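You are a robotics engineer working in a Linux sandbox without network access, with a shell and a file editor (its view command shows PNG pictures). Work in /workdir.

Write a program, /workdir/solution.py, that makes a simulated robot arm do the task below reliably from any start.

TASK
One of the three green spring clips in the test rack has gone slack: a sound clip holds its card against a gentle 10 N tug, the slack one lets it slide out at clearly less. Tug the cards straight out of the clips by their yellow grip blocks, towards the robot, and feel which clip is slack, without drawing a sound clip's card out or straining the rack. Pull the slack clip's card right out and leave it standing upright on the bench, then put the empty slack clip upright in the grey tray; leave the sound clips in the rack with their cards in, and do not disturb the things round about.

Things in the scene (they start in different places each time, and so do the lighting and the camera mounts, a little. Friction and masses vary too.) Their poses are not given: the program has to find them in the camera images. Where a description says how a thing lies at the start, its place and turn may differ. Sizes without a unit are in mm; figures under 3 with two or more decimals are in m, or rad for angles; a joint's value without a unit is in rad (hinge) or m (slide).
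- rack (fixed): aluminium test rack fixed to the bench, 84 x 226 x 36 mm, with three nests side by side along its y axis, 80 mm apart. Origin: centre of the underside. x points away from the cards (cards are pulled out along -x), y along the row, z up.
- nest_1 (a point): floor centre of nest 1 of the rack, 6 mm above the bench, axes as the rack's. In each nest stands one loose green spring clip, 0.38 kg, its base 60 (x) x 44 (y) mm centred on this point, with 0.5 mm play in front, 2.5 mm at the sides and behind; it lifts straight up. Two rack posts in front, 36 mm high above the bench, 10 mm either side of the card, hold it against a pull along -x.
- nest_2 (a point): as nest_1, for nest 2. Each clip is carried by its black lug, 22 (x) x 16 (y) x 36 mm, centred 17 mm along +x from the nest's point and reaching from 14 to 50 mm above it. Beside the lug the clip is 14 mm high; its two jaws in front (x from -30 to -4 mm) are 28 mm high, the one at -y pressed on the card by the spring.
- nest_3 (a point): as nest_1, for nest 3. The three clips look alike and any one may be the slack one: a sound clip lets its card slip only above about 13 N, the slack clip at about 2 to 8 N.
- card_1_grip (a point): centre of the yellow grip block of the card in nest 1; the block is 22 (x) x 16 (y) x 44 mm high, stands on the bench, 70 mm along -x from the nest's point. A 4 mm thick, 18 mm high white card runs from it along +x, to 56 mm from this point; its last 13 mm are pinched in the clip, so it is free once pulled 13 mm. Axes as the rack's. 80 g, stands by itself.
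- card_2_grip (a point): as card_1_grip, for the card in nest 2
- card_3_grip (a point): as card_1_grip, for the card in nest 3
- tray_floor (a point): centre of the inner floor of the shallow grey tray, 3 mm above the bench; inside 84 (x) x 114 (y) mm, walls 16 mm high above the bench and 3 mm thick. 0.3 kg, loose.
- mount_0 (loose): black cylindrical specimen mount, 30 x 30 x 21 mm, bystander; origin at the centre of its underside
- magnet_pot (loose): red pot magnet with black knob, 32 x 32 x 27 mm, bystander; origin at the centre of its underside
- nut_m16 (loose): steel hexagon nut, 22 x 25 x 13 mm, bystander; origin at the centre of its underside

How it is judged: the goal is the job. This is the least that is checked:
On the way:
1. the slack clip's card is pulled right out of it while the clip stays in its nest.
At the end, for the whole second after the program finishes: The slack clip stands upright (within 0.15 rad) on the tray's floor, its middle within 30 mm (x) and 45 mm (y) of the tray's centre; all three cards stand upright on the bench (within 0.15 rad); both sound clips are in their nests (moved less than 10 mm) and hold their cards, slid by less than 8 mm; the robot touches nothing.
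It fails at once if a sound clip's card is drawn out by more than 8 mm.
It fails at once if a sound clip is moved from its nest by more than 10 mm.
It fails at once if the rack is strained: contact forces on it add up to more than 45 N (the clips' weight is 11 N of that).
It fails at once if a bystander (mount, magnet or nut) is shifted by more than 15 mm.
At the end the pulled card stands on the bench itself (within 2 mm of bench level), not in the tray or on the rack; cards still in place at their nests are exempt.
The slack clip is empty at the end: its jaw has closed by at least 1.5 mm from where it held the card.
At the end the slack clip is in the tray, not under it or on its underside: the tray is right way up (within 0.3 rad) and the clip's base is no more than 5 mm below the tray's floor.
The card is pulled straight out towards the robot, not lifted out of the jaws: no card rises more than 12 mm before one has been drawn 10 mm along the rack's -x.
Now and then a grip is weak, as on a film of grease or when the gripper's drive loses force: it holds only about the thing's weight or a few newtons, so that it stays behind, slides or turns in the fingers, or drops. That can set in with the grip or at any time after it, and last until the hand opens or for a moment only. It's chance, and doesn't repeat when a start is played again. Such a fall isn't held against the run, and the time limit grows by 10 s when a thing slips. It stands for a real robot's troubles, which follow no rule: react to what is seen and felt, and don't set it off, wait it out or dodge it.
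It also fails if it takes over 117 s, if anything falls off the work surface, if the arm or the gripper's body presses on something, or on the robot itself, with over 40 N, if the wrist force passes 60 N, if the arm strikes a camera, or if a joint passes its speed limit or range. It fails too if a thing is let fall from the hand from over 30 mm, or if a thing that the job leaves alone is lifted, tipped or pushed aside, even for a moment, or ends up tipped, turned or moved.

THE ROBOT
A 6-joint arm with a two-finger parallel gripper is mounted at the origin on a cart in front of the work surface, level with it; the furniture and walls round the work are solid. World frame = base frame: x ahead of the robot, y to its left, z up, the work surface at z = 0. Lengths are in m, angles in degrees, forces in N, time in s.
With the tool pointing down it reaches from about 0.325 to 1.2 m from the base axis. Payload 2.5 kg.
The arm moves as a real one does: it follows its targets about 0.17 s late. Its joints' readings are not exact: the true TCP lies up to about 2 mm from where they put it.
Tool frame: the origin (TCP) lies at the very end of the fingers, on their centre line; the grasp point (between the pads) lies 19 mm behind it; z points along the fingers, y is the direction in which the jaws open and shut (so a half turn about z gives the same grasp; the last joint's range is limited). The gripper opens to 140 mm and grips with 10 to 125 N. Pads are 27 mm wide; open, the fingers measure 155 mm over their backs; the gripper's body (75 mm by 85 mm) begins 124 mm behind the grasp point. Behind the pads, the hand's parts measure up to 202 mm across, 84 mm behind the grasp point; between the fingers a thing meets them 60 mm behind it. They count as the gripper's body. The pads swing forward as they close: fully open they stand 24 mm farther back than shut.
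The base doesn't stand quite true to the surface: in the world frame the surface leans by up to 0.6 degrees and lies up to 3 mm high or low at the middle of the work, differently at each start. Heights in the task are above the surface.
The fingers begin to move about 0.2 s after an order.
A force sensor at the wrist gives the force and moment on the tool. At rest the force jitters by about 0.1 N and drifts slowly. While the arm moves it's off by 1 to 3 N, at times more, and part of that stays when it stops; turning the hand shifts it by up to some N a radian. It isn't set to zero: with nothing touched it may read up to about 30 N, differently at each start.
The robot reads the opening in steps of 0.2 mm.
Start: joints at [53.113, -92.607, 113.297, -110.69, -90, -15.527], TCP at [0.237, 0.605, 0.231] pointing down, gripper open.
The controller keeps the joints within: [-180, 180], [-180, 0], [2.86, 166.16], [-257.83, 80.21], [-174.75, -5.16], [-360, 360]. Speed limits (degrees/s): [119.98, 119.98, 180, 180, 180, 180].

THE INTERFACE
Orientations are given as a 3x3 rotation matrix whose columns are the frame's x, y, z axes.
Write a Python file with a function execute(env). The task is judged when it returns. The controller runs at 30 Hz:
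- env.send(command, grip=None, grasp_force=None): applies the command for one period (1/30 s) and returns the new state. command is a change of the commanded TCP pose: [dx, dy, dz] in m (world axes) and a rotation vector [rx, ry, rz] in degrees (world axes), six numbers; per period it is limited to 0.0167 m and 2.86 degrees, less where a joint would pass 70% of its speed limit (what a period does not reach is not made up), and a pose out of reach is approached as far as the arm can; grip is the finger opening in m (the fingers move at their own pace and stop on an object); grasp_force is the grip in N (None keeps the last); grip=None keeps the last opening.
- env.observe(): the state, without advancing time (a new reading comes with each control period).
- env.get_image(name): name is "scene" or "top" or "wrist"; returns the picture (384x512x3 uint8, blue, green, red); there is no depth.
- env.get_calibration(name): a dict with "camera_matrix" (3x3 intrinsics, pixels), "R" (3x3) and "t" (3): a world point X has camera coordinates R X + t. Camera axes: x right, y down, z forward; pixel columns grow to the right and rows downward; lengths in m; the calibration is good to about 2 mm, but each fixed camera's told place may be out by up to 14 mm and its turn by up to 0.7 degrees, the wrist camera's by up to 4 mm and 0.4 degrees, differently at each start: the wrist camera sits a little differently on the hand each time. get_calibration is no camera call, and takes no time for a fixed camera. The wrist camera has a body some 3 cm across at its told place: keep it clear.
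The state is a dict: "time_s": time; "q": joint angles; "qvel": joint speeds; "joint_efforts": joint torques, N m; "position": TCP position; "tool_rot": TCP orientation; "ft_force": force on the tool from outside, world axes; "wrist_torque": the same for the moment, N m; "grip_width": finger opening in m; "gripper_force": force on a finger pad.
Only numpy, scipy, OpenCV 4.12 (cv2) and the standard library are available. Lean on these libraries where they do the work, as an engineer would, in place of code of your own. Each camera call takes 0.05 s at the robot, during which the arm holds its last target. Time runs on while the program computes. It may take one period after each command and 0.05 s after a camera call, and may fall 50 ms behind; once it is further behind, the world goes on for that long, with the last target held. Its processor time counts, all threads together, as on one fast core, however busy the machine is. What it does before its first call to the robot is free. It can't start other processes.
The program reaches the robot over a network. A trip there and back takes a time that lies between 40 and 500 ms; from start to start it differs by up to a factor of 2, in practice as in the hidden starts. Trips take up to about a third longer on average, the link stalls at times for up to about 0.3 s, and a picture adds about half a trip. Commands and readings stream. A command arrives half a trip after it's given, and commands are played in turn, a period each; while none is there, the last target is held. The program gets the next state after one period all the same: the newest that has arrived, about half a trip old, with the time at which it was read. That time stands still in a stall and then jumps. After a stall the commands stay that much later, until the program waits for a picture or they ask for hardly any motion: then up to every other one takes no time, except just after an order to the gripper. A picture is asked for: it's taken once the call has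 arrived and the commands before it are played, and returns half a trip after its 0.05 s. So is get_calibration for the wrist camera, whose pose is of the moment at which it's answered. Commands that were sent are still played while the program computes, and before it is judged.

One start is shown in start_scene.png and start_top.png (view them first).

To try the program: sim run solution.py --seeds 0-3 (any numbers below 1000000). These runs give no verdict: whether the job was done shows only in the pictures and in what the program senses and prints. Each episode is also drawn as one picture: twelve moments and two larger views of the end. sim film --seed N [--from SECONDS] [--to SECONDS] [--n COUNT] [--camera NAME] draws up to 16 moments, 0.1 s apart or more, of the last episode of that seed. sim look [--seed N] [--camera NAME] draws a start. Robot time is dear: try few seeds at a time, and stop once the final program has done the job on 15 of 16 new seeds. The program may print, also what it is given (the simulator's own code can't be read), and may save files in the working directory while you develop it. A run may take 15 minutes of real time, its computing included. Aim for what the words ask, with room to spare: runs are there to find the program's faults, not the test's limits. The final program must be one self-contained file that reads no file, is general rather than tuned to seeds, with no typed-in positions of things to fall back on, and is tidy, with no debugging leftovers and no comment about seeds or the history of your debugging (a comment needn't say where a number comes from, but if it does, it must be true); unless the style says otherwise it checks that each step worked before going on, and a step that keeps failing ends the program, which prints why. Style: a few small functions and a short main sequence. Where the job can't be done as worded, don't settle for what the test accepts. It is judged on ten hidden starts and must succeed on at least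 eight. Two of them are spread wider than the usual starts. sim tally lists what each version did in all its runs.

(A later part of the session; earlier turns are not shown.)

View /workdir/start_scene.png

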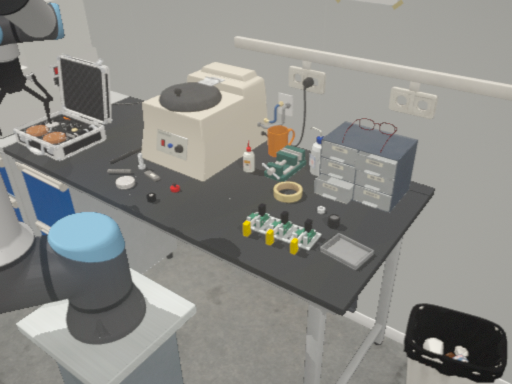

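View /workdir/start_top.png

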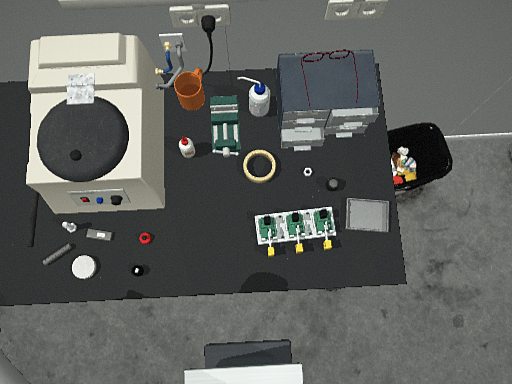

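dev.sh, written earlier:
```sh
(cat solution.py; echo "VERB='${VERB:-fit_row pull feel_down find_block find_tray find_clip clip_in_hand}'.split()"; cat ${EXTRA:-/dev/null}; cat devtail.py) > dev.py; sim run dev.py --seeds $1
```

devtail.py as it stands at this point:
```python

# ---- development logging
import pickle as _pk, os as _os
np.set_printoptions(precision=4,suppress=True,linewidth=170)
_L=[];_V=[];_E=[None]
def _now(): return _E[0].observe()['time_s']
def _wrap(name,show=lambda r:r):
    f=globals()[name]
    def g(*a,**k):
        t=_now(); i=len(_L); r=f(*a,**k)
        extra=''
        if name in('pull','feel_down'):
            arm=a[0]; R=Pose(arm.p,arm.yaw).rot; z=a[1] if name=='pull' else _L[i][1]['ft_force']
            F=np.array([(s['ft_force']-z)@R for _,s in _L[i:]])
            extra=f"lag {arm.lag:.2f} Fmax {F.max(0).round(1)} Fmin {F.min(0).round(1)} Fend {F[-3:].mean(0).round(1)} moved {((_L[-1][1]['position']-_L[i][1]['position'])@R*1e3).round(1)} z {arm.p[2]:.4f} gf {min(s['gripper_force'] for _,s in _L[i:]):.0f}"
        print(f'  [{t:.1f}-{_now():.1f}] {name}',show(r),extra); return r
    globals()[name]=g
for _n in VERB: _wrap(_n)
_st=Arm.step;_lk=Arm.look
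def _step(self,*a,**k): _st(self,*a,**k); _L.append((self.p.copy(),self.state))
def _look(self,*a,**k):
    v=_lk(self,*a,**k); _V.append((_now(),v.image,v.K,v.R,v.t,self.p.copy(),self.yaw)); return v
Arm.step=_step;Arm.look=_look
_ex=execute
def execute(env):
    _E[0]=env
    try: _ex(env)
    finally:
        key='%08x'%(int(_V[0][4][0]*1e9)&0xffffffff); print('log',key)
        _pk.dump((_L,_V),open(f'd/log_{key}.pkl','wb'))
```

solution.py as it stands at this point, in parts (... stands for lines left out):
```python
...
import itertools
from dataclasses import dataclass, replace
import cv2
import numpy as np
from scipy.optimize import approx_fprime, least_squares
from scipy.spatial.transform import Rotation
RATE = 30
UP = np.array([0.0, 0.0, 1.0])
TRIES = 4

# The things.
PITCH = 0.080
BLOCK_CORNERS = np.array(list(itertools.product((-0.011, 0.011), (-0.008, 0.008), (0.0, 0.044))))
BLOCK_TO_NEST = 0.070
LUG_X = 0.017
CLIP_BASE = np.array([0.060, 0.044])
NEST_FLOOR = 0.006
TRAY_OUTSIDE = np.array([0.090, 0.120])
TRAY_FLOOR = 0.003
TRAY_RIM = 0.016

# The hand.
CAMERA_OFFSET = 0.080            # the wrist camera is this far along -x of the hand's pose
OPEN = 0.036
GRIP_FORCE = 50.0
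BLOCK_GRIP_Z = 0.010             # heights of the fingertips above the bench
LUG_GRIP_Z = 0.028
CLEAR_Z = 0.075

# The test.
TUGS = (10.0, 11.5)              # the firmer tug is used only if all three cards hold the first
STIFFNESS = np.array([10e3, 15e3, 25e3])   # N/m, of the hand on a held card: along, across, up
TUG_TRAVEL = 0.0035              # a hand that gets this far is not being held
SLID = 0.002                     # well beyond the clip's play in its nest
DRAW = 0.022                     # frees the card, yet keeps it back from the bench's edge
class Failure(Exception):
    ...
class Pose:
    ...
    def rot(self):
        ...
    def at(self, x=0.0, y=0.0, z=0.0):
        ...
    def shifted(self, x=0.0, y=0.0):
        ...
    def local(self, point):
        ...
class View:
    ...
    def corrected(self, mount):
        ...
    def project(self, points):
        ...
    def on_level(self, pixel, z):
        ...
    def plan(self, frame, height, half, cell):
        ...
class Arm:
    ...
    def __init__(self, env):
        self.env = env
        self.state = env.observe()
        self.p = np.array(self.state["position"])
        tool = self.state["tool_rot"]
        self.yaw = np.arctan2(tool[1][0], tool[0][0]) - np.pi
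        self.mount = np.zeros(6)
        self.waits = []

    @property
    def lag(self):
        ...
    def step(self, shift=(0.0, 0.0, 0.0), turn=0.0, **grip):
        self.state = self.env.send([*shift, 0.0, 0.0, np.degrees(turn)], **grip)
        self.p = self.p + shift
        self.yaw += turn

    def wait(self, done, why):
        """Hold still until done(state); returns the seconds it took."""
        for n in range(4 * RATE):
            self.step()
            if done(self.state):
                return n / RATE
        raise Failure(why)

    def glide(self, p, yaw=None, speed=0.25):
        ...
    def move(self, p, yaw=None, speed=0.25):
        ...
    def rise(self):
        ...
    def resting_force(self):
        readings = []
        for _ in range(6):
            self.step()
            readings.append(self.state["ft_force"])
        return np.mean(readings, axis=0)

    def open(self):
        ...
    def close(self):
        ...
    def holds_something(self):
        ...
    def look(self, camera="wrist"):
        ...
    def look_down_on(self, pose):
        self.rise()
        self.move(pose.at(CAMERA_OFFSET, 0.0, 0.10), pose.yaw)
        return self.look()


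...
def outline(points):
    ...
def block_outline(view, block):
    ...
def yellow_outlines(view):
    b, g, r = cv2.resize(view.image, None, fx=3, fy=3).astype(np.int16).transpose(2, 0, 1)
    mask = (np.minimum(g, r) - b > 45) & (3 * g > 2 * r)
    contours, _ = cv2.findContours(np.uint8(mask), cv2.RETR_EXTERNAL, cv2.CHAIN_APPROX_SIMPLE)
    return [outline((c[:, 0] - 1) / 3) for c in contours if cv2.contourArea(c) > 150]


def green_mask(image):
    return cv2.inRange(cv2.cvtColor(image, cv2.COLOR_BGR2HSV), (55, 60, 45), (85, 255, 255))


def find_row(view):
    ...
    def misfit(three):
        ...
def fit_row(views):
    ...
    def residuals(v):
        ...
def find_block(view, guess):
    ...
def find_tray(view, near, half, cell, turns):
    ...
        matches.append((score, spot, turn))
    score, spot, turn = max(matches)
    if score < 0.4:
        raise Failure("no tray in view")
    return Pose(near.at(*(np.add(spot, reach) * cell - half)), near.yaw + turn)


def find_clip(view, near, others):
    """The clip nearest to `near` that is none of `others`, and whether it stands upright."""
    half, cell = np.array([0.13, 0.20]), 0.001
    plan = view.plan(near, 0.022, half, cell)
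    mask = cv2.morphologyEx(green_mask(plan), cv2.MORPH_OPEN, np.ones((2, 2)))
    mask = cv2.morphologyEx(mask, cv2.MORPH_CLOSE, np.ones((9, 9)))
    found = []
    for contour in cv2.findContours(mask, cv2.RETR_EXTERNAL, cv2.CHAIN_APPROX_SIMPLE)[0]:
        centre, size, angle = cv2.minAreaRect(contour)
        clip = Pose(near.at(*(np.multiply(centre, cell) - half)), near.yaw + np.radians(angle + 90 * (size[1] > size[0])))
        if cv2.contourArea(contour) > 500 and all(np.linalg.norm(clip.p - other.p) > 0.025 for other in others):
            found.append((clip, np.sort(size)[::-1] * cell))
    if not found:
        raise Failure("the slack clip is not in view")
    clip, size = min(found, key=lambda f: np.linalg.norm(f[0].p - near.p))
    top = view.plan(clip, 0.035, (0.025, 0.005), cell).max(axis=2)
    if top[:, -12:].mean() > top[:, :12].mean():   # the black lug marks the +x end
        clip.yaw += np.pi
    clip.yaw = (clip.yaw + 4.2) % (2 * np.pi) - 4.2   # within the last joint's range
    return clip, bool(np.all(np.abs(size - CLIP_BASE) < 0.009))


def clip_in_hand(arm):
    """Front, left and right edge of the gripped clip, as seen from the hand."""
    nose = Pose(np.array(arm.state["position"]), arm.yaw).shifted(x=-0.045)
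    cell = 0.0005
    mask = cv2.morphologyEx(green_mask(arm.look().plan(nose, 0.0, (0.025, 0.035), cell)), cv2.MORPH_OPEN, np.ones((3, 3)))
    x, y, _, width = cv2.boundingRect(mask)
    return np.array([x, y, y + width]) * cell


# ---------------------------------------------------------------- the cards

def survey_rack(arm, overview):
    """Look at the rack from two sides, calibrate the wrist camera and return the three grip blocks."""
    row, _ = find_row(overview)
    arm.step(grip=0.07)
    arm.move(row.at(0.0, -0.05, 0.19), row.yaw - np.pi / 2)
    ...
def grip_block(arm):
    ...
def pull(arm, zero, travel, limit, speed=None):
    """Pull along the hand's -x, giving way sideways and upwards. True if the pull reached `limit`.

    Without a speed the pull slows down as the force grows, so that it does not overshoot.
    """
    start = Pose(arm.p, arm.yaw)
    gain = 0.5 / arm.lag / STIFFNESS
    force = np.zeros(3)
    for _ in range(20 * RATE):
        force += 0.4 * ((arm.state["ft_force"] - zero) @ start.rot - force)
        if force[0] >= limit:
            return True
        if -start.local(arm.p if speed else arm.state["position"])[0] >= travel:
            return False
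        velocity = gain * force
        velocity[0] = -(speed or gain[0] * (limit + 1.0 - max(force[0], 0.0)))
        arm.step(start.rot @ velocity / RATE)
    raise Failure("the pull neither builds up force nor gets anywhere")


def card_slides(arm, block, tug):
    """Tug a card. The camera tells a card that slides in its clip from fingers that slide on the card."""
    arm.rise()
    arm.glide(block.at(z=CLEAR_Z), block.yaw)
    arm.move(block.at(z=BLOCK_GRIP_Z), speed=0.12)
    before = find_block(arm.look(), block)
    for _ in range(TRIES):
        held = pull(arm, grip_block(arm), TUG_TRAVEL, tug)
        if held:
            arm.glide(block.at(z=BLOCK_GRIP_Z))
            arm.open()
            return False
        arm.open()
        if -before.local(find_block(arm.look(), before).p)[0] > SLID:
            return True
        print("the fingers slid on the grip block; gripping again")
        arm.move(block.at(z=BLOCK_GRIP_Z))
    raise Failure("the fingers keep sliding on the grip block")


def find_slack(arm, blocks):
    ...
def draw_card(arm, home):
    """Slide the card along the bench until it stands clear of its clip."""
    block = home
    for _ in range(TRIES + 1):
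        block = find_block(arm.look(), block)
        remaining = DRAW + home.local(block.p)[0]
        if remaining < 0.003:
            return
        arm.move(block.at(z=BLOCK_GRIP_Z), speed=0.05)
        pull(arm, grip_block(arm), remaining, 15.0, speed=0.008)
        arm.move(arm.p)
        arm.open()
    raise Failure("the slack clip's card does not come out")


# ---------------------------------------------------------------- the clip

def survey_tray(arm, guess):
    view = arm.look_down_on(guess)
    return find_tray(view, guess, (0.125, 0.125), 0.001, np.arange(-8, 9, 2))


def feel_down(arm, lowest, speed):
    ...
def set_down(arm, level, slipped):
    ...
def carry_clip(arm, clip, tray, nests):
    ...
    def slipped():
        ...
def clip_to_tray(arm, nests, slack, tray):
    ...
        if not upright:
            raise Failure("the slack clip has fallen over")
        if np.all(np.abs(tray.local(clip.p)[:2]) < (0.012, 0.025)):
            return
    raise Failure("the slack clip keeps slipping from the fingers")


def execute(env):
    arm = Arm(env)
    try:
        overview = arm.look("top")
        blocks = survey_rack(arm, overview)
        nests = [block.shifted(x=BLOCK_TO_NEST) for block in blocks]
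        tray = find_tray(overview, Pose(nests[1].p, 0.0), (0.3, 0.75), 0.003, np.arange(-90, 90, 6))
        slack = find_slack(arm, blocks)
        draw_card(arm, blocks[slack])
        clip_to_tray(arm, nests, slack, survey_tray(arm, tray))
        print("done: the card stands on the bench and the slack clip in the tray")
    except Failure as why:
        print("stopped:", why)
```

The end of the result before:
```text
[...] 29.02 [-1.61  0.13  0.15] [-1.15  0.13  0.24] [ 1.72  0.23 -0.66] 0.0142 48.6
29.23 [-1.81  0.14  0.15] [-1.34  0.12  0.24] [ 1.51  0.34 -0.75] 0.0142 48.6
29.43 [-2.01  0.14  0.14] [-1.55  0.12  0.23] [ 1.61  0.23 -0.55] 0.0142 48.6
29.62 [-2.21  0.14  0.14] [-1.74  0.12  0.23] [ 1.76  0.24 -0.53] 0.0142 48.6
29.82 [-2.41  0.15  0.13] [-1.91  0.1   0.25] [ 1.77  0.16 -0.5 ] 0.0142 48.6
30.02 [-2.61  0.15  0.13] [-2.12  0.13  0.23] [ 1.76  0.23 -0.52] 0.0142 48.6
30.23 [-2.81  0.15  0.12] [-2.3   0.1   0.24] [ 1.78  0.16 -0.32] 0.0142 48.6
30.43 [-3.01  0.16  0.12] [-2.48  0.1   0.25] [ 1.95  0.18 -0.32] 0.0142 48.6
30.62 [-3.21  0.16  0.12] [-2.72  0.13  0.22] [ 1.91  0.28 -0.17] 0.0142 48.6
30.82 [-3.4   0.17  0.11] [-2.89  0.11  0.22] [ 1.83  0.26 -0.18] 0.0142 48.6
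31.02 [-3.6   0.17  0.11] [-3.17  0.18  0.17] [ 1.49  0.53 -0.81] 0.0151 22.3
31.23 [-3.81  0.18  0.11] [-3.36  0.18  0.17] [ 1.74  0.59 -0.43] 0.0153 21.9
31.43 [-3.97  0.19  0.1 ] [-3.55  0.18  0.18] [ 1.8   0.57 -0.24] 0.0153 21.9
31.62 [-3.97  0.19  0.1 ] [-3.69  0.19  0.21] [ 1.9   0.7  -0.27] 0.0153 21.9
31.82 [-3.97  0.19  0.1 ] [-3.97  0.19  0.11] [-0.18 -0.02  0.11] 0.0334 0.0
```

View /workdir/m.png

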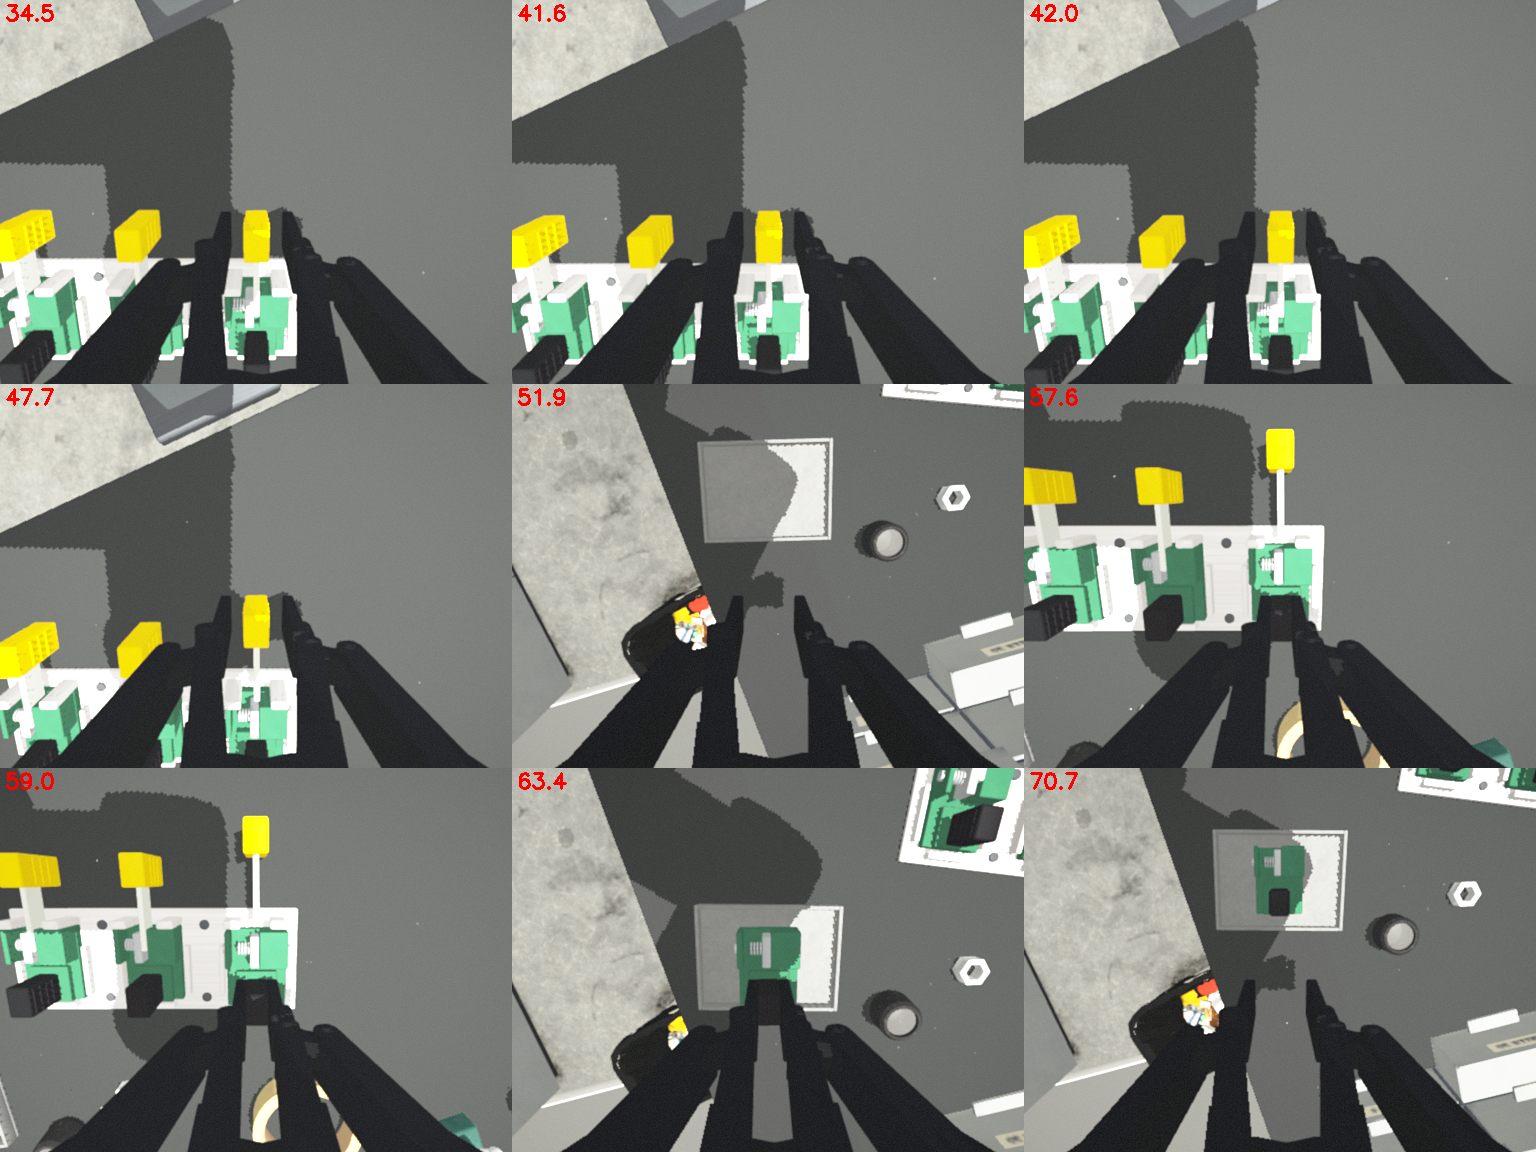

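```bash
cd /workdir; python3 - <<'E'
s=open('solution.py').read()
def rep(a,b):
    global s
    assert s.count(a)==1,a
    s=s.replace(a,b)
rep("CAMERA_OFFSET = 0.080            # the wrist camera is this far along -x of the hand's pose\n","")
rep("pose.at(CAMERA_OFFSET, 0.0, 0.10)","pose.at(0.03, 0.0, 0.14)")
rep("""        if held:
            arm.glide(block.at(z=BLOCK_GRIP_Z))
            arm.open()
            return False
        arm.open()
""","""        arm.open()
        if held:
            return False
""")
rep("remaining < 0.003","remaining < 0.002")
rep("(np.minimum(g, r) - b > 45)","(np.minimum(g, r) - b > np.maximum(45, g // 4))")
rep("""        self.waits = []
""","""        self.waits = []
        self.last_held = self.p
""")
rep("""        self.yaw += turn

""","""        self.yaw += turn
        if self.holds_something() and self.state["gripper_force"] > 1.0:
            self.last_held = np.array(self.state["position"])

""")
a=s.index("def find_clip("); b=s.index("def clip_in_hand")
s=s[:a]+'''def find_clip(view, near, others):
    """The clip nearest to `near` that is none of `others`, and whether it stands upright."""
    half, cell = np.array([0.13, 0.20]), 0.001
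    mask = green_mask(view.plan(near, 0.022, half, cell))
    for other in others:
        box = ((near.local(other.p)[:2] + half) / cell, (CLIP_BASE + 0.018) / cell, np.degrees(other.yaw - near.yaw))
        cv2.fillConvexPoly(mask, np.int32(cv2.boxPoints(box)), 0)
    mask = cv2.morphologyEx(mask, cv2.MORPH_CLOSE, np.ones((9, 9)))
    contours, _ = cv2.findContours(mask, cv2.RETR_EXTERNAL, cv2.CHAIN_APPROX_SIMPLE)
    boxes = [cv2.minAreaRect(c) for c in contours if cv2.contourArea(c) > 500]
    if not boxes:
        raise Failure("the slack clip is not in view")
    centre, size, angle = min(boxes, key=lambda box: np.linalg.norm(box[0] - half / cell))
    clip = Pose(near.at(*(np.multiply(centre, cell) - half)), near.yaw + np.radians(angle + 90 * (size[1] > size[0])))
    top = view.plan(clip, 0.035, (0.025, 0.005), cell).max(axis=2)
    if top[:, -12:].mean() > top[:, :12].mean():      # the black lug marks the +x end
        clip.yaw += np.pi
    clip.yaw = (clip.yaw + 4.2) % (2 * np.pi) - 4.2   # within the last joint's range
    return clip, np.all(np.abs(np.sort(size)[::-1] * cell - CLIP_BASE) < 0.009)


'''+s[b:]
a=s.index("def clip_in_hand"); b=s.index("# ---------------------------------------------------------------- the cards")
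s=s[:a]+'''def clip_in_hand(arm):
    """Front edge and apparent width of the gripped clip; both change if it turns or slides."""
    nose, cell = Pose(arm.p, arm.yaw).shifted(x=-0.045), 0.0005
    mask = green_mask(arm.look().plan(nose, 0.0, (0.025, 0.035), cell))
    front, _, _, width = cv2.boundingRect(cv2.morphologyEx(mask, cv2.MORPH_OPEN, np.ones((3, 3))))
    return np.array([front, width]) * cell


'''+s[b:]
a=s.index("def survey_tray"); b=s.index("def execute")
s=s[:a]+'''def refine_tray(view, guess):
    return find_tray(view, guess, (0.125, 0.125), 0.001, np.arange(-8, 9, 2))


def set_down(arm, lowest, speed):
    """Lower the clip until something bears it up, at most to `lowest`, and let go."""
    zero, force = arm.resting_force()[2], 0.0
    while arm.p[2] > lowest and force < 5.0:
        arm.step(-UP * speed / RATE)
        force += 0.4 * (arm.state["ft_force"][2] - zero - force)
    arm.open()


def has_slipped(arm, gripped):
    moved = np.any(np.abs(clip_in_hand(arm) - gripped) > (0.005, 0.0016))
    return moved or arm.state["gripper_force"] < 0.6 * GRIP_FORCE


def lift_clip(arm, clip):
    """Grip the lug and lift a little. Returns how the clip lies in the hand, or None if it is not held."""
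    arm.rise()
    arm.glide(clip.at(LUG_X, 0.0, CLEAR_Z), clip.yaw)
    arm.move(clip.at(LUG_X, 0.0, LUG_GRIP_Z), speed=0.08)
    arm.close()
    gripped = clip_in_hand(arm)
    arm.move(clip.at(LUG_X + 0.001, 0.0, LUG_GRIP_Z + 0.012), speed=0.04)   # eased off the posts
    if arm.holds_something() and not has_slipped(arm, gripped):
        return gripped
    print("the clip is not held firmly; setting it down")
    set_down(arm, clip.p[2] + LUG_GRIP_Z, 0.002 / arm.lag)
    return None


def carry_clip(arm, gripped, target):
    """Carry the clip over the others and stand it down; `target` is where the hand should end."""
    height = target.p[2] + 0.066
    arm.glide(np.r_[arm.p[:2], height], speed=0.2)
    arm.glide(np.r_[target.p[:2], height], target.yaw)
    arm.move(target.at(z=0.030), speed=0.1)
    if not arm.holds_something():
        print("the clip dropped on the way")
        arm.open()
    elif has_slipped(arm, gripped):
        print("the clip slipped on the way")
        set_down(arm, target.p[2] - 0.008, 0.002 / arm.lag)
    else:
        arm.move(target.at(z=0.007), speed=0.08)
        set_down(arm, target.p[2] - 0.010, 0.001 / arm.lag)


def clip_to_tray(arm, clip, sound_clips, tray):
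    """Move the clip until it is seen standing in the tray, picking it up again wherever it slips."""
    tray = refine_tray(arm.look_down_on(tray), tray)
    floor = NEST_FLOOR
    for _ in range(TRIES):
        gripped = lift_clip(arm, clip)
        if gripped is not None:
            carry_clip(arm, gripped, Pose(tray.at(LUG_X, 0.0, LUG_GRIP_Z + TRAY_FLOOR - floor), tray.yaw))
            clip = Pose(np.r_[arm.last_held[:2], tray.p[2]], tray.yaw).shifted(x=-LUG_X)
            floor = 0.0
        view = arm.look_down_on(clip)
        clip, upright = find_clip(view, clip, sound_clips)
        if not upright:
            raise Failure("the slack clip has fallen over")
        if np.linalg.norm(clip.p - tray.p) < 0.08:
            tray = refine_tray(view, tray)
            corners = [clip.at(*(CLIP_BASE * side)) for side in itertools.product((-0.5, 0.5), repeat=2)]
            if np.all(np.abs(tray.local(corners)[:, :2]) < TRAY_OUTSIDE / 2 - 0.005):
                return
    raise Failure("the slack clip keeps slipping from the fingers")


'''+s[b:]
rep("clip_to_tray(arm, nests, slack, survey_tray(arm, tray))","clip_to_tray(arm, nests[slack], nests[:slack] + nests[slack + 1:], tray)")
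open('solution.py','w').write(s)
E
sed -i 's/feel_down/set_down/g' dev.sh devtail.py
sed -i "s/show=lambda r:r/show=lambda r:str(r).replace('np.float64','').replace('array','')/" devtail.py
VERB="pull set_down find_tray find_clip clip_in_hand" bash dev.sh 12,15,20,40
```

```text
seed 12: ran (71.52 s, 2.09 s of it while the program computed)
  peaks (forces smoothed over 0.04 s; joint_speed as a share of its limit): {'wrist_N': 30.79, 'joint_speed': 0.3}
  printed:
      [8.6-9.1] find_tray Pose(p=([ 0.4497, -0.2236,  0.0018]), yaw=(0.20943951023931956)) 
      [13.6-15.3] pull True lag 0.50 Fmax [10.4  5.2 12.5] Fmin [-5.5 -0.3 -7.6] Fend [10.2  0.  -7.6] moved [-0.7  0.1  0.2] z 0.0119 gf 49
    card 1 holds 10 N
      [20.6-22.3] pull True lag 0.52 Fmax [10.2  5.3 13.5] Fmin [-6.3 -0.2 -8.1] Fend [10.1  0.2 -8.1] moved [-0.7  0.1  0.2] z 0.0119 gf 49
    card 2 holds 10 N
      [27.5-31.2] pull False lag 0.50 Fmax [0.5 1.1 0.3] Fmin [ 0.1  0.1 -0.2] Fend [0.3 0.3 0.1] moved [-3.5  0.   0. ] z 0.0118 gf 2
    the fingers slid on the grip block; gripping again
      [34.5-38.8] pull False lag 0.50 Fmax [ 2.1  2.4 10.1] Fmin [-4.7 -0.1 -0.9] Fend [ 1.9  0.1 -0.5] moved [-3.6  0.1  0. ] z 0.0119 gf 49
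    card 3 slides at less than 10 N: its clip is the slack one
      [42.5-44.6] pull False lag 0.50 Fmax [2.2 2.8 9.8] Fmin [-4.5 -0.4 -0.9] Fend [ 0.6 -0.2  0.3] moved [-14.4   0.    0. ] z 0.0119 gf 49
      [50.4-50.5] find_tray Pose(p=([ 0.4537, -0.2329,  0.0018]), yaw=(0.20943951023931956)) 
      [56.4-57.0] clip_in_hand [0.0205 0.0445] 
      [57.9-58.4] clip_in_hand [0.02  0.044] 
      [62.8-63.4] clip_in_hand [0.02  0.044] 
      [64.3-67.5] set_down None lag 0.50 Fmax [ 0.2 13.2 31.1] Fmin [-9.1 -0.1 -0.2] Fend [-0.2 -0.   3.9] moved [ 0.2 -0.3 -4.7] z 0.0288 gf 0
      [69.5-69.5] find_clip (Pose(p=([ 0.4538, -0.2329,  0.0018]), yaw=(0.20943951023931984)), np.True_) 
      [69.5-69.7] find_tray Pose(p=([ 0.4527, -0.2331,  0.0018]), yaw=(0.20943951023931956)) 
    done: the card stands on the bench and the slack clip in the tray
    log fda402a5
seed 15: ran (74.35 s, 1.83 s of it while the program computed)
  peaks (forces smoothed over 0.04 s; joint_speed as a share of its limit): {'wrist_N': 33.97, 'joint_speed': 0.29}
  printed:
      [9.2-9.7] find_tray Pose(p=([ 0.4939, -0.2161,  0.0015]), yaw=(-0.3141592653589793)) 
      [14.3-16.2] pull True lag 0.53 Fmax [10.2  3.4 11.9] Fmin [-6.2  0.2 -7.6] Fend [10.1  0.5 -7.6] moved [-0.7  0.1  0.2] z 0.0116 gf 49
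    card 1 holds 10 N
      [21.7-27.5] pull True lag 0.53 Fmax [10.1  2.9 11.9] Fmin [-6.4  0.3 -7.9] Fend [10.   0.7 -2.1] moved [-0.8  0.  -0. ] z 0.0110 gf 49
    card 2 holds 10 N
      [33.0-37.6] pull False lag 0.53 Fmax [2.4 2.4 9.3] Fmin [-4.4  0.1 -1. ] Fend [2.3 0.9 0.7] moved [-3.6  0.1  0.1] z 0.0117 gf 5
    card 3 slides at less than 10 N: its clip is the slack one
      [41.4-43.6] pull False lag 0.53 Fmax [2.  1.6 7.1] Fmin [-3.2 -0.3 -0.6] Fend [ 0.7 -0.1  0.2] moved [-14.5   0.    0.1] z 0.0116 gf 49
      [49.8-49.9] find_tray Pose(p=([ 0.4958, -0.223 ,  0.0015]), yaw=(-0.3490658503988659)) 
      [55.8-56.4] clip_in_hand [0.0205 0.0445] 
      [57.4-58.0] clip_in_hand [0.0205 0.044 ] 
      [62.3-63.0] clip_in_hand [0.02   0.0435] 
      [63.9-70.2] set_down None lag 0.50 Fmax [ 0.4  4.4 33.8] Fmin [-15.7  -0.2  -0.3] Fend [-0.   0.3  3.5] moved [  0.4  -0.1 -10.9] z 0.0225 gf 0
      [72.5-72.5] find_clip (Pose(p=([ 0.4947, -0.2221,  0.0015]), yaw=(-0.30908716271081493)), np.True_) 
      [72.5-72.6] find_tray Pose(p=([ 0.4958, -0.223 ,  0.0015]), yaw=(-0.3490658503988659)) 
    done: the card stands on the bench and the slack clip in the tray
    log fcb2a862
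seed 20: ran (56.53 s, 1.08 s of it while the program computed)
  peaks (forces smoothed over 0.04 s; joint_speed as a share of its limit): {'wrist_N': 29.98, 'joint_speed': 0.34}
  printed:
      [9.9-10.3] find_tray Pose(p=([ 0.4145, -0.385 ,  0.0013]), yaw=(0.10471975511965978)) 
      [14.8-16.6] pull True lag 0.53 Fmax [10.1  3.6 12.9] Fmin [-6.8  0.  -7.9] Fend [10.1  0.6 -7.8] moved [-0.7  0.1  0.2] z 0.0113 gf 49
    card 1 holds 10 N
      [21.9-26.3] pull False lag 0.52 Fmax [2.1 2.4 9.9] Fmin [-4.9 -0.  -1. ] Fend [ 2.   0.1 -0.6] moved [-3.6  0.   0. ] z 0.0114 gf 49
    card 2 slides at less than 10 N: its clip is the slack one
      [30.0-32.2] pull False lag 0.50 Fmax [2.1 1.  8.2] Fmin [-4.  -0.4 -1.1] Fend [ 0.4 -0.3 -0.1] moved [-14.6   0.1  -0. ] z 0.0114 gf 49
      [37.6-37.7] find_tray Pose(p=([ 0.4178, -0.3685,  0.0013]), yaw=(0.10471975511965978)) 
      [42.4-42.9] clip_in_hand [0.0205 0.045 ] 
      [43.9-44.5] clip_in_hand [0.0205 0.0445] 
      [47.4-48.0] clip_in_hand [0.0205 0.0445] 
      [49.0-52.9] set_down None lag 0.50 Fmax [ 1.1 14.5 29.7] Fmin [-6.3 -0.4 -0.1] Fend [0.1 0.2 3.7] moved [ 0.2 -0.4 -6.2] z 0.0269 gf 0
      [55.0-55.0] find_clip (Pose(p=([ 0.4179, -0.3684,  0.0013]), yaw=(0.10471975511965947)), np.True_) 
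      [55.0-55.0] find_tray Pose(p=([ 0.4178, -0.3685,  0.0013]), yaw=(0.10471975511965978)) 
    done: the card stands on the bench and the slack clip in the tray
    log fce06652
seed 40: ran (78.92 s, 1.44 s of it while the program computed)
  peaks (forces smoothed over 0.04 s; joint_speed as a share of its limit): {'wrist_N': 29.08, 'joint_speed': 0.29}
  printed:
      [9.7-10.1] find_tray Pose(p=([ 0.4688, -0.3612, -0.0004]), yaw=(-0.20943951023931956)) 
      [14.9-21.5] pull True lag 0.60 Fmax [10.   0.7 10.6] Fmin [-6.1 -1.1 -8. ] Fend [10.   0.1 -2.2] moved [-0.8  0.1 -0. ] z 0.0090 gf 49
    card 1 holds 10 N
      [27.2-33.9] pull True lag 0.58 Fmax [10.1  0.6  9.9] Fmin [-5.4 -1.8 -7.8] Fend [10.  -0.3 -1.7] moved [-0.8  0.  -0. ] z 0.0090 gf 49
    card 2 holds 10 N
      [39.6-44.5] pull False lag 0.57 Fmax [2.3 0.3 8.3] Fmin [-4.  -2.2 -0.9] Fend [ 2.1 -0.1 -0.2] moved [-3.5 -0.   0.1] z 0.0097 gf 49
    card 3 slides at less than 10 N: its clip is the slack one
      [48.6-50.8] pull False lag 0.57 Fmax [2.6 0.6 7.9] Fmin [-3.6 -2.3 -0.4] Fend [0.8 0.1 1.2] moved [-13.9   0.    0.1] z 0.0098 gf 49
      [57.3-57.4] find_tray Pose(p=([ 0.4898, -0.3493, -0.0004]), yaw=(-0.1396263401595464)) 
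      [63.1-63.9] clip_in_hand [0.0205 0.045 ] 
      [64.9-65.6] clip_in_hand [0.02  0.044] 
      [69.6-70.4] clip_in_hand [0.02   0.0435] 
      [71.4-74.8] set_down None lag 0.53 Fmax [ 0.3  9.9 28.9] Fmin [-11.1  -0.2  -0.2] Fend [0.2 0.2 3.5] moved [ 0.3 -0.3 -4.6] z 0.0268 gf 0
      [77.2-77.2] find_clip (Pose(p=([ 0.4898, -0.3493, -0.0004]), yaw=(-0.13962634015954567)), np.True_) 
      [77.2-77.2] find_tray Pose(p=([ 0.4898, -0.3493, -0.0004]), yaw=(-0.1396263401595464)) 
    done: the card stands on the bench and the slack clip in the tray
    log f97a32ea
seed 12 drawn, picture: /workdir/pics/film_10_12.png
seed 15 drawn, picture: /workdir/pics/film_10_15.png
seed 20 drawn, picture: /workdir/pics/film_10_20.png
seed 40 drawn, picture: /workdir/pics/film_10_40.png
4 run
```

```bash
cd /workdir; cat > t3.py <<'E'
from solution import *
import pickle,glob
np.set_printoptions(precision=2,suppress=True)
out=[]
for f in sorted(glob.glob('d/log_*.pkl')):
    L,V=pickle.load(open(f,'rb')); r=[];ims=[]
    for t,im,K,R,tt,p,yaw in V[-4:-1]:
        v=View(im,K,R,tt); cell=.00025
        pl=v.plan(Pose(p,yaw).shifted(x=-.045),0,(.025,.035),cell)
        m=cv2.morphologyEx(green_mask(pl),cv2.MORPH_OPEN,np.ones((5,5)))
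        h=np.zeros_like(m); cv2.fillConvexPoly(h,cv2.convexHull(cv2.findNonZero(m)),1)
        x,y,w,hh=cv2.boundingRect(m)
        r.append([np.median(h[110:170].argmax(1))*cell*1e3, h[:,120:170].sum(0).mean()*cell*1e3, hh*cell*1e3])
        ims+= [pl,cv2.cvtColor(m,8)]
    print(f,*np.array(r).T); out.append(np.hstack(ims))
cv2.imwrite('m.png',np.vstack(out))
E
python3 t3.py
```

View /workdir/m.png

```text
d/log_f97a32ea.pkl [20.5 20.  20. ] [44.49 44.14 43.75] [44.75 44.25 43.75]
d/log_fcb2a862.pkl [20.5  20.25 20.  ] [44.25 44.19 41.74] [44.25 44.25 43.5 ]
d/log_fce06652.pkl [20.5  20.25 20.25] [44.61 44.24 44.35] [44.75 44.25 44.5 ]
d/log_fda402a5.pkl [20.5 20.  20. ] [44.3  43.75 44.13] [44.5  43.75 44.25]
d/log_fef5f49f.pkl [20.75 20.25 20.5 ] [44.16 43.99 43.96] [44.25 44.   44.  ]
d/log_ff0c8bd4.pkl [20.5  19.75 19.5 ] [43.95 43.75 44.21] [44.   43.75 44.25]
```

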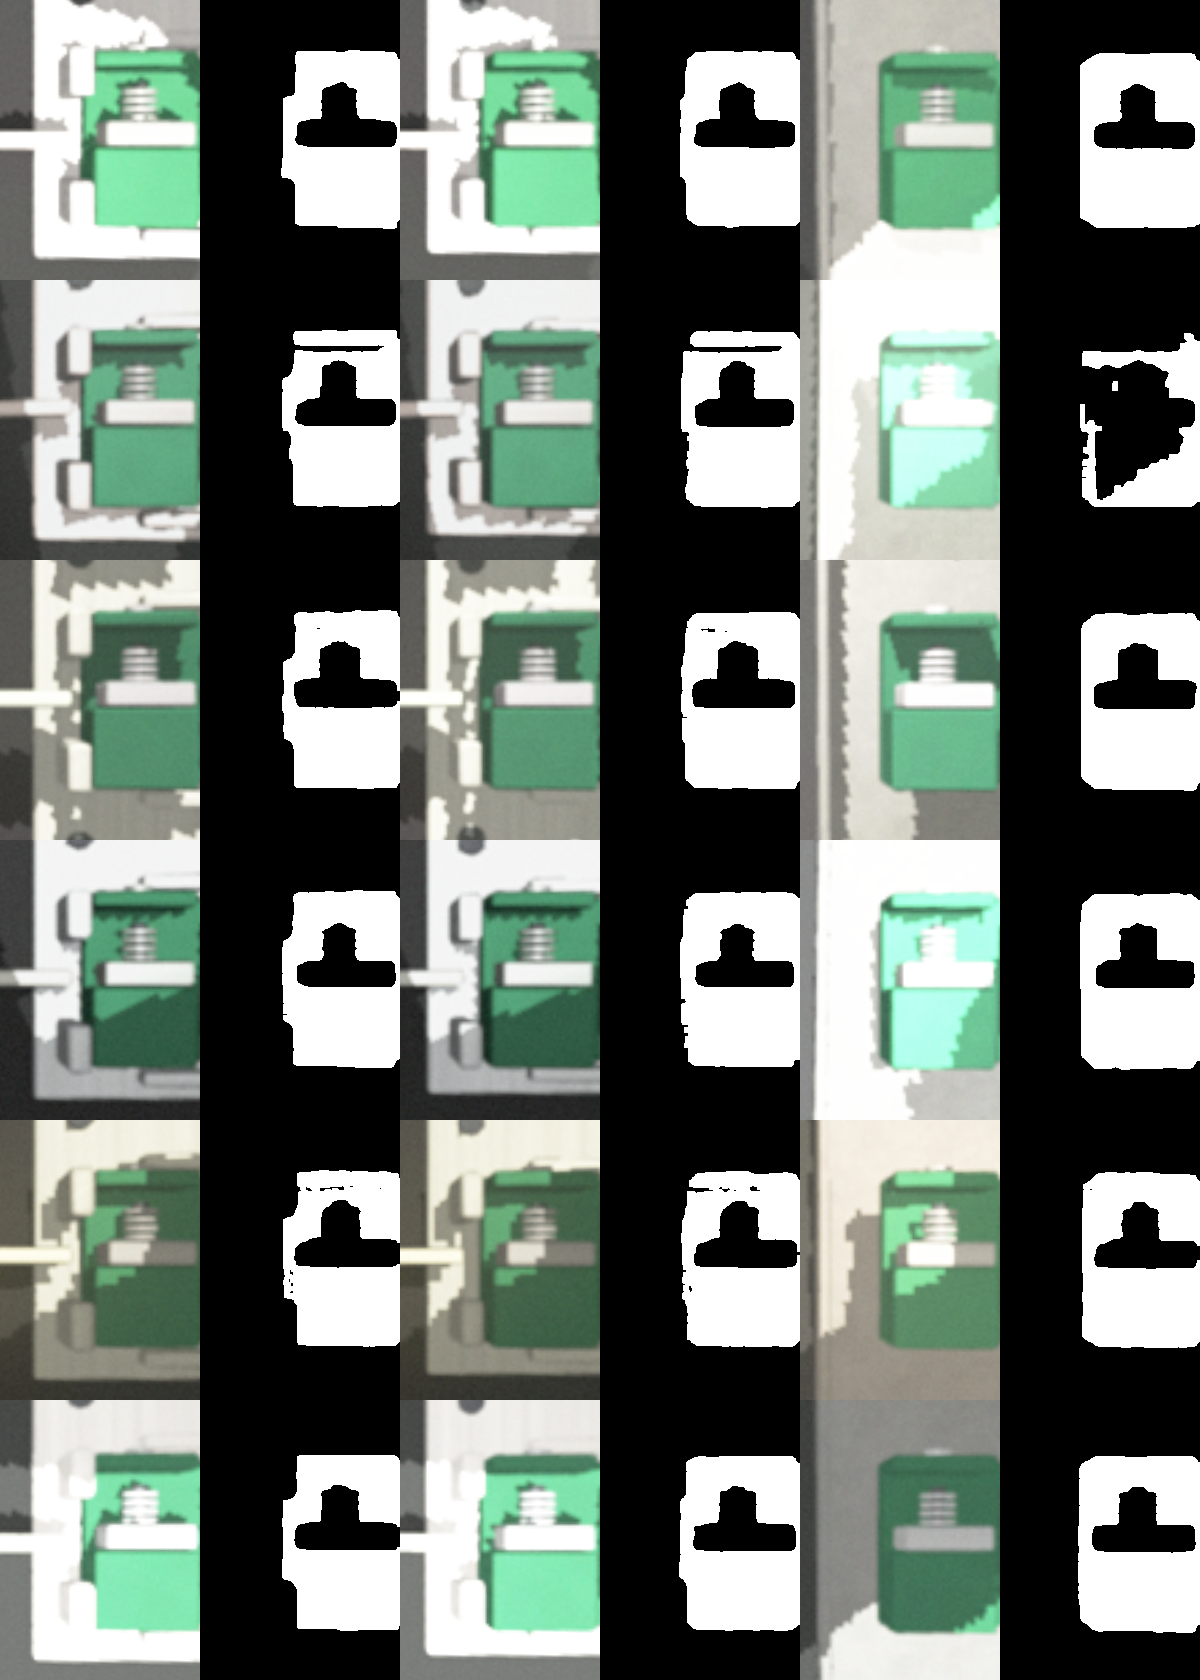

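```bash
cd /workdir; python3 - <<'E'
s=open('solution.py').read()
def rep(a,b):
    global s
    assert s.count(a)==1,a
    s=s.replace(a,b)
rep("""    return cv2.inRange(cv2.cvtColor(image, cv2.COLOR_BGR2HSV), (55, 60, 45), (85, 255, 255))""",
"""    b, g, r = image.astype(np.int16).transpose(2, 0, 1)
    return np.uint8((g - r > 20) & (g - b > -5))""")
rep("shifted(x=-0.045), 0.0005","shifted(x=-0.045), 0.00025")
rep("np.ones((3, 3))","np.ones((5, 5))")
rep("limit + 1.0 -","limit + 1.4 -")
rep("""        self.last_held = self.p
""","""        self.last_held = self.p
        self.weakest_grip = 0.0
""")
rep("""        if self.holds_something() and self.state""","""        self.weakest_grip = min(self.weakest_grip, self.state["gripper_force"])
        if self.holds_something() and self.state""")
rep("""            self.step()

    def holds_something""","""            self.step()
        self.weakest_grip = GRIP_FORCE

    def holds_something""")
a=s.index("def set_down"); b=s.index("def clip_to_tray")
s=s[:a]+'''def set_down(arm, lowest):
    """Lower the clip until something bears it up, at most to `lowest`, and let go."""
    lead = 0.0009                # how far the commands run ahead of what is felt
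    zero, force = arm.resting_force()[2], 0.0
    while arm.p[2] > lowest and force < 3.0:
        arm.step(-UP * lead / arm.lag / RATE)
        force += 0.6 * (arm.state["ft_force"][2] - zero - force)
    if force >= 3.0:
        arm.step(UP * lead)
    arm.open()


def lift_clip(arm, clip):
    """Grip the lug and lift a little. Returns how the clip lies in the hand, or None if it is not held."""
    arm.rise()
    arm.glide(clip.at(LUG_X, 0.0, CLEAR_Z), clip.yaw)
    arm.move(clip.at(LUG_X, 0.0, LUG_GRIP_Z), speed=0.08)
    zero = arm.resting_force()
    arm.close()
    standing = clip_in_hand(arm)
    arm.move(clip.at(LUG_X + 0.001, 0.0, LUG_GRIP_Z + 0.012), speed=0.04)   # eased off the posts
    lifted = clip_in_hand(arm)
    weight = (zero - arm.resting_force())[2]
    if weight > CLIP_WEIGHT / 2 and arm.weakest_grip > WEAK_GRIP and np.abs(lifted - standing).max() < 0.0018:
        return lifted
    print("the clip is not held firmly; setting it down")
    set_down(arm, clip.p[2] + LUG_GRIP_Z)
    return None


def carry_clip(arm, lifted, target):
    """Carry the clip over the others and stand it down; `target` is where the hand should end."""
    height = target.p[2] + 0.066
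    arm.glide(np.r_[arm.p[:2], height], speed=0.2)
    arm.glide(np.r_[target.p[:2], height], target.yaw)
    arm.move(target.at(z=0.028), speed=0.1)
    if not arm.holds_something():
        print("the clip dropped on the way")
        arm.open()
        return
    if np.abs(clip_in_hand(arm) - lifted).max() < 0.0011:
        arm.move(target.at(z=0.008), speed=0.08)
    else:
        print("the clip has shifted in the fingers; feeling the way down")
    set_down(arm, target.p[2] - 0.010)


'''+s[b:]
rep("""        gripped = lift_clip(arm, clip)
        if gripped is not None:
            carry_clip(arm, gripped,""","""        lifted = lift_clip(arm, clip)
        if lifted is not None:
            carry_clip(arm, lifted,""")
rep("GRIP_FORCE = 50.0\n","GRIP_FORCE = 50.0\nWEAK_GRIP = 30.0\n")
rep("NEST_FLOOR = 0.006\n","CLIP_WEIGHT = 3.7\nNEST_FLOOR = 0.006\n")
open('solution.py','w').write(s)
E
sed -i 's/h=np.zeros_like(m)/m*=255;h=np.zeros_like(m)/' t3.py; python3 t3.py
cat > inj.py <<'E'
# development only: let go of the clip once, in mid-carry or at the lift, to exercise the recovery
_drop=[MODE]; _oc=carry_clip; _ol=lift_clip
def _with_drop(arm,f,cond):
    st=arm.step; n=[0]
    def step(*a,**k):
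        if _drop[0] and cond(): _drop[0]=None; n[0]=14; print('  INJECT',arm.p)
        if n[0]: n[0]-=1; k=dict(grip=0.019 if n[0] else 0.0)
        st(*a,**k)
    arm.step=step
    try: return f()
    finally: del arm.step
def carry_clip(arm,l,t):
    return _with_drop(arm,lambda:_oc(arm,l,t),lambda:isinstance(_drop[0],float) and np.linalg.norm((arm.p-t.p)[:2])<_drop[0])
def lift_clip(arm,c):
    return _with_drop(arm,lambda:_ol(arm,c),lambda:_drop[0]=='lift' and arm.state['gripper_force']>40 and arm.p[2]>c.p[2]+.036)
E
export VERB="set_down find_clip clip_in_hand" EXTRA=inj2.py
sed "s/MODE/'lift'/" inj.py > inj2.py; bash dev.sh 20
sed "s/MODE/0.17/" inj.py > inj2.py; bash dev.sh 2
sed "s/MODE/0.075/" inj.py > inj2.py; bash dev.sh 5
```

```text
d/log_f97a32ea.pkl [20.25 19.75 19.75] [45.08 44.69 44.66] [45.25 44.75 44.75]
d/log_fcb2a862.pkl [20.38 20.   19.5 ] [44.75 44.7  44.5 ] [44.75 44.75 44.5 ]
d/log_fce06652.pkl [20.5 20.  20. ] [44.97 44.67 44.93] [45.   44.75 45.  ]
d/log_fda402a5.pkl [20.5  20.   19.75] [44.46 44.2  44.95] [44.5  44.25 45.  ]
d/log_fef5f49f.pkl [20.75 20.25 20.25] [44.4 44.2 44.7] [44.5  44.25 44.75]
d/log_ff0c8bd4.pkl [20.25 19.5  19.5 ] [44.94 44.46 44.89] [45.  44.5 45. ]
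seed 20: ran (67.48 s, 2.0 s of it while the program computed)
  peaks (forces smoothed over 0.04 s; joint_speed as a share of its limit): {'wrist_N': 23.11, 'joint_speed': 0.34}
  printed:
    card 1 holds 10 N
    card 2 slides at less than 10 N: its clip is the slack one
      [43.1-43.7] clip_in_hand [0.0205 0.045 ] 
      INJECT [ 0.5117 -0.1462  0.0378]
      [44.6-45.2] clip_in_hand [0.0185 0.043 ] 
    the clip is not held firmly; setting it down
      [45.4-46.6] set_down None lag 0.50 Fmax [ 1.9  1.8 17.3] Fmin [-8.3 -0.1 -5.2] Fend [ 1.8  1.4 -4.5] moved [-0.2  0.1 -0. ] z 0.0415 gf 0
      [48.6-48.6] find_clip (Pose(p=([ 0.4958, -0.1396,  0.0013]), yaw=(-0.42063557283610553)), np.True_) 
      [52.3-52.9] clip_in_hand [0.0205 0.045 ] 
      [53.8-54.4] clip_in_hand [0.0198 0.0447] 
      [57.5-58.1] clip_in_hand [0.0198 0.045 ] 
      [59.1-63.8] set_down None lag 0.50 Fmax [ 0.6  9.5 19.5] Fmin [-3.8 -0.3 -0.2] Fend [0.2 0.  3.7] moved [ 0.1 -0.3 -6.2] z 0.0280 gf 0
      [65.9-65.9] find_clip (Pose(p=([ 0.4172, -0.3683,  0.0013]), yaw=(0.10471975511965947)), np.True_) 
    done: the card stands on the bench and the slack clip in the tray
    log fce06652
seed 20 drawn, picture: /workdir/pics/film_11_20.png
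1 run
seed 2: ran (70.73 s, 1.35 s of it while the program computed)
  peaks (forces smoothed over 0.04 s; joint_speed as a share of its limit): {'wrist_N': 13.54, 'joint_speed': 0.39}
  printed:
    the fingers slid on the grip block; gripping again
    card 1 slides at less than 10 N: its clip is the slack one
      [44.8-45.3] clip_in_hand [0.0203 0.045 ] 
      [46.2-46.6] clip_in_hand [0.0198 0.0445] 
      INJECT [ 0.5442 -0.1186  0.0905]
    the clip dropped on the way
      [52.6-52.6] find_clip (Pose(p=([ 0.4957, -0.1731, -0.0005]), yaw=(-0.2611668870402548)), np.True_) 
      [56.6-57.1] clip_in_hand [0.02   0.0438] 
      [58.0-58.5] clip_in_hand [0.0192 0.0438] 
      [61.0-61.5] clip_in_hand [0.0195 0.0435] 
      [62.3-67.2] set_down None lag 0.43 Fmax [ 0.3  5.8 16. ] Fmin [-4.5 -0.2 -0.3] Fend [-0.   0.1  3.8] moved [ 0.1 -0.3 -7.9] z 0.0306 gf 0
      [69.1-69.1] find_clip (Pose(p=([ 0.4535, -0.2692, -0.0005]), yaw=(0.27925268031909223)), np.True_) 
    done: the card stands on the bench and the slack clip in the tray
    log ff0ea49b
seed 2 drawn, picture: /workdir/pics/film_12_2.png
1 run
seed 5: ran (55.86 s, 1.77 s of it while the program computed)
  peaks (forces smoothed over 0.04 s; joint_speed as a share of its limit): {'wrist_N': 12.85, 'joint_speed': 0.28}
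  printed:
    card 1 holds 10 N
    card 2 slides at less than 10 N: its clip is the slack one
      [44.9-45.5] clip_in_hand [0.0205 0.0452] 
      [46.5-47.1] clip_in_hand [0.02  0.045] 
      INJECT [ 0.5122 -0.2473  0.091 ]
    the clip dropped on the way
      [54.4-54.4] find_clip (Pose(p=([ 0.5016, -0.3238,  0.    ]), yaw=(0.09966865399340374)), np.False_) 
    stopped: the slack clip has fallen over
    log ff391a79
seed 5 drawn, picture: /workdir/pics/film_13_5.png
1 run
```

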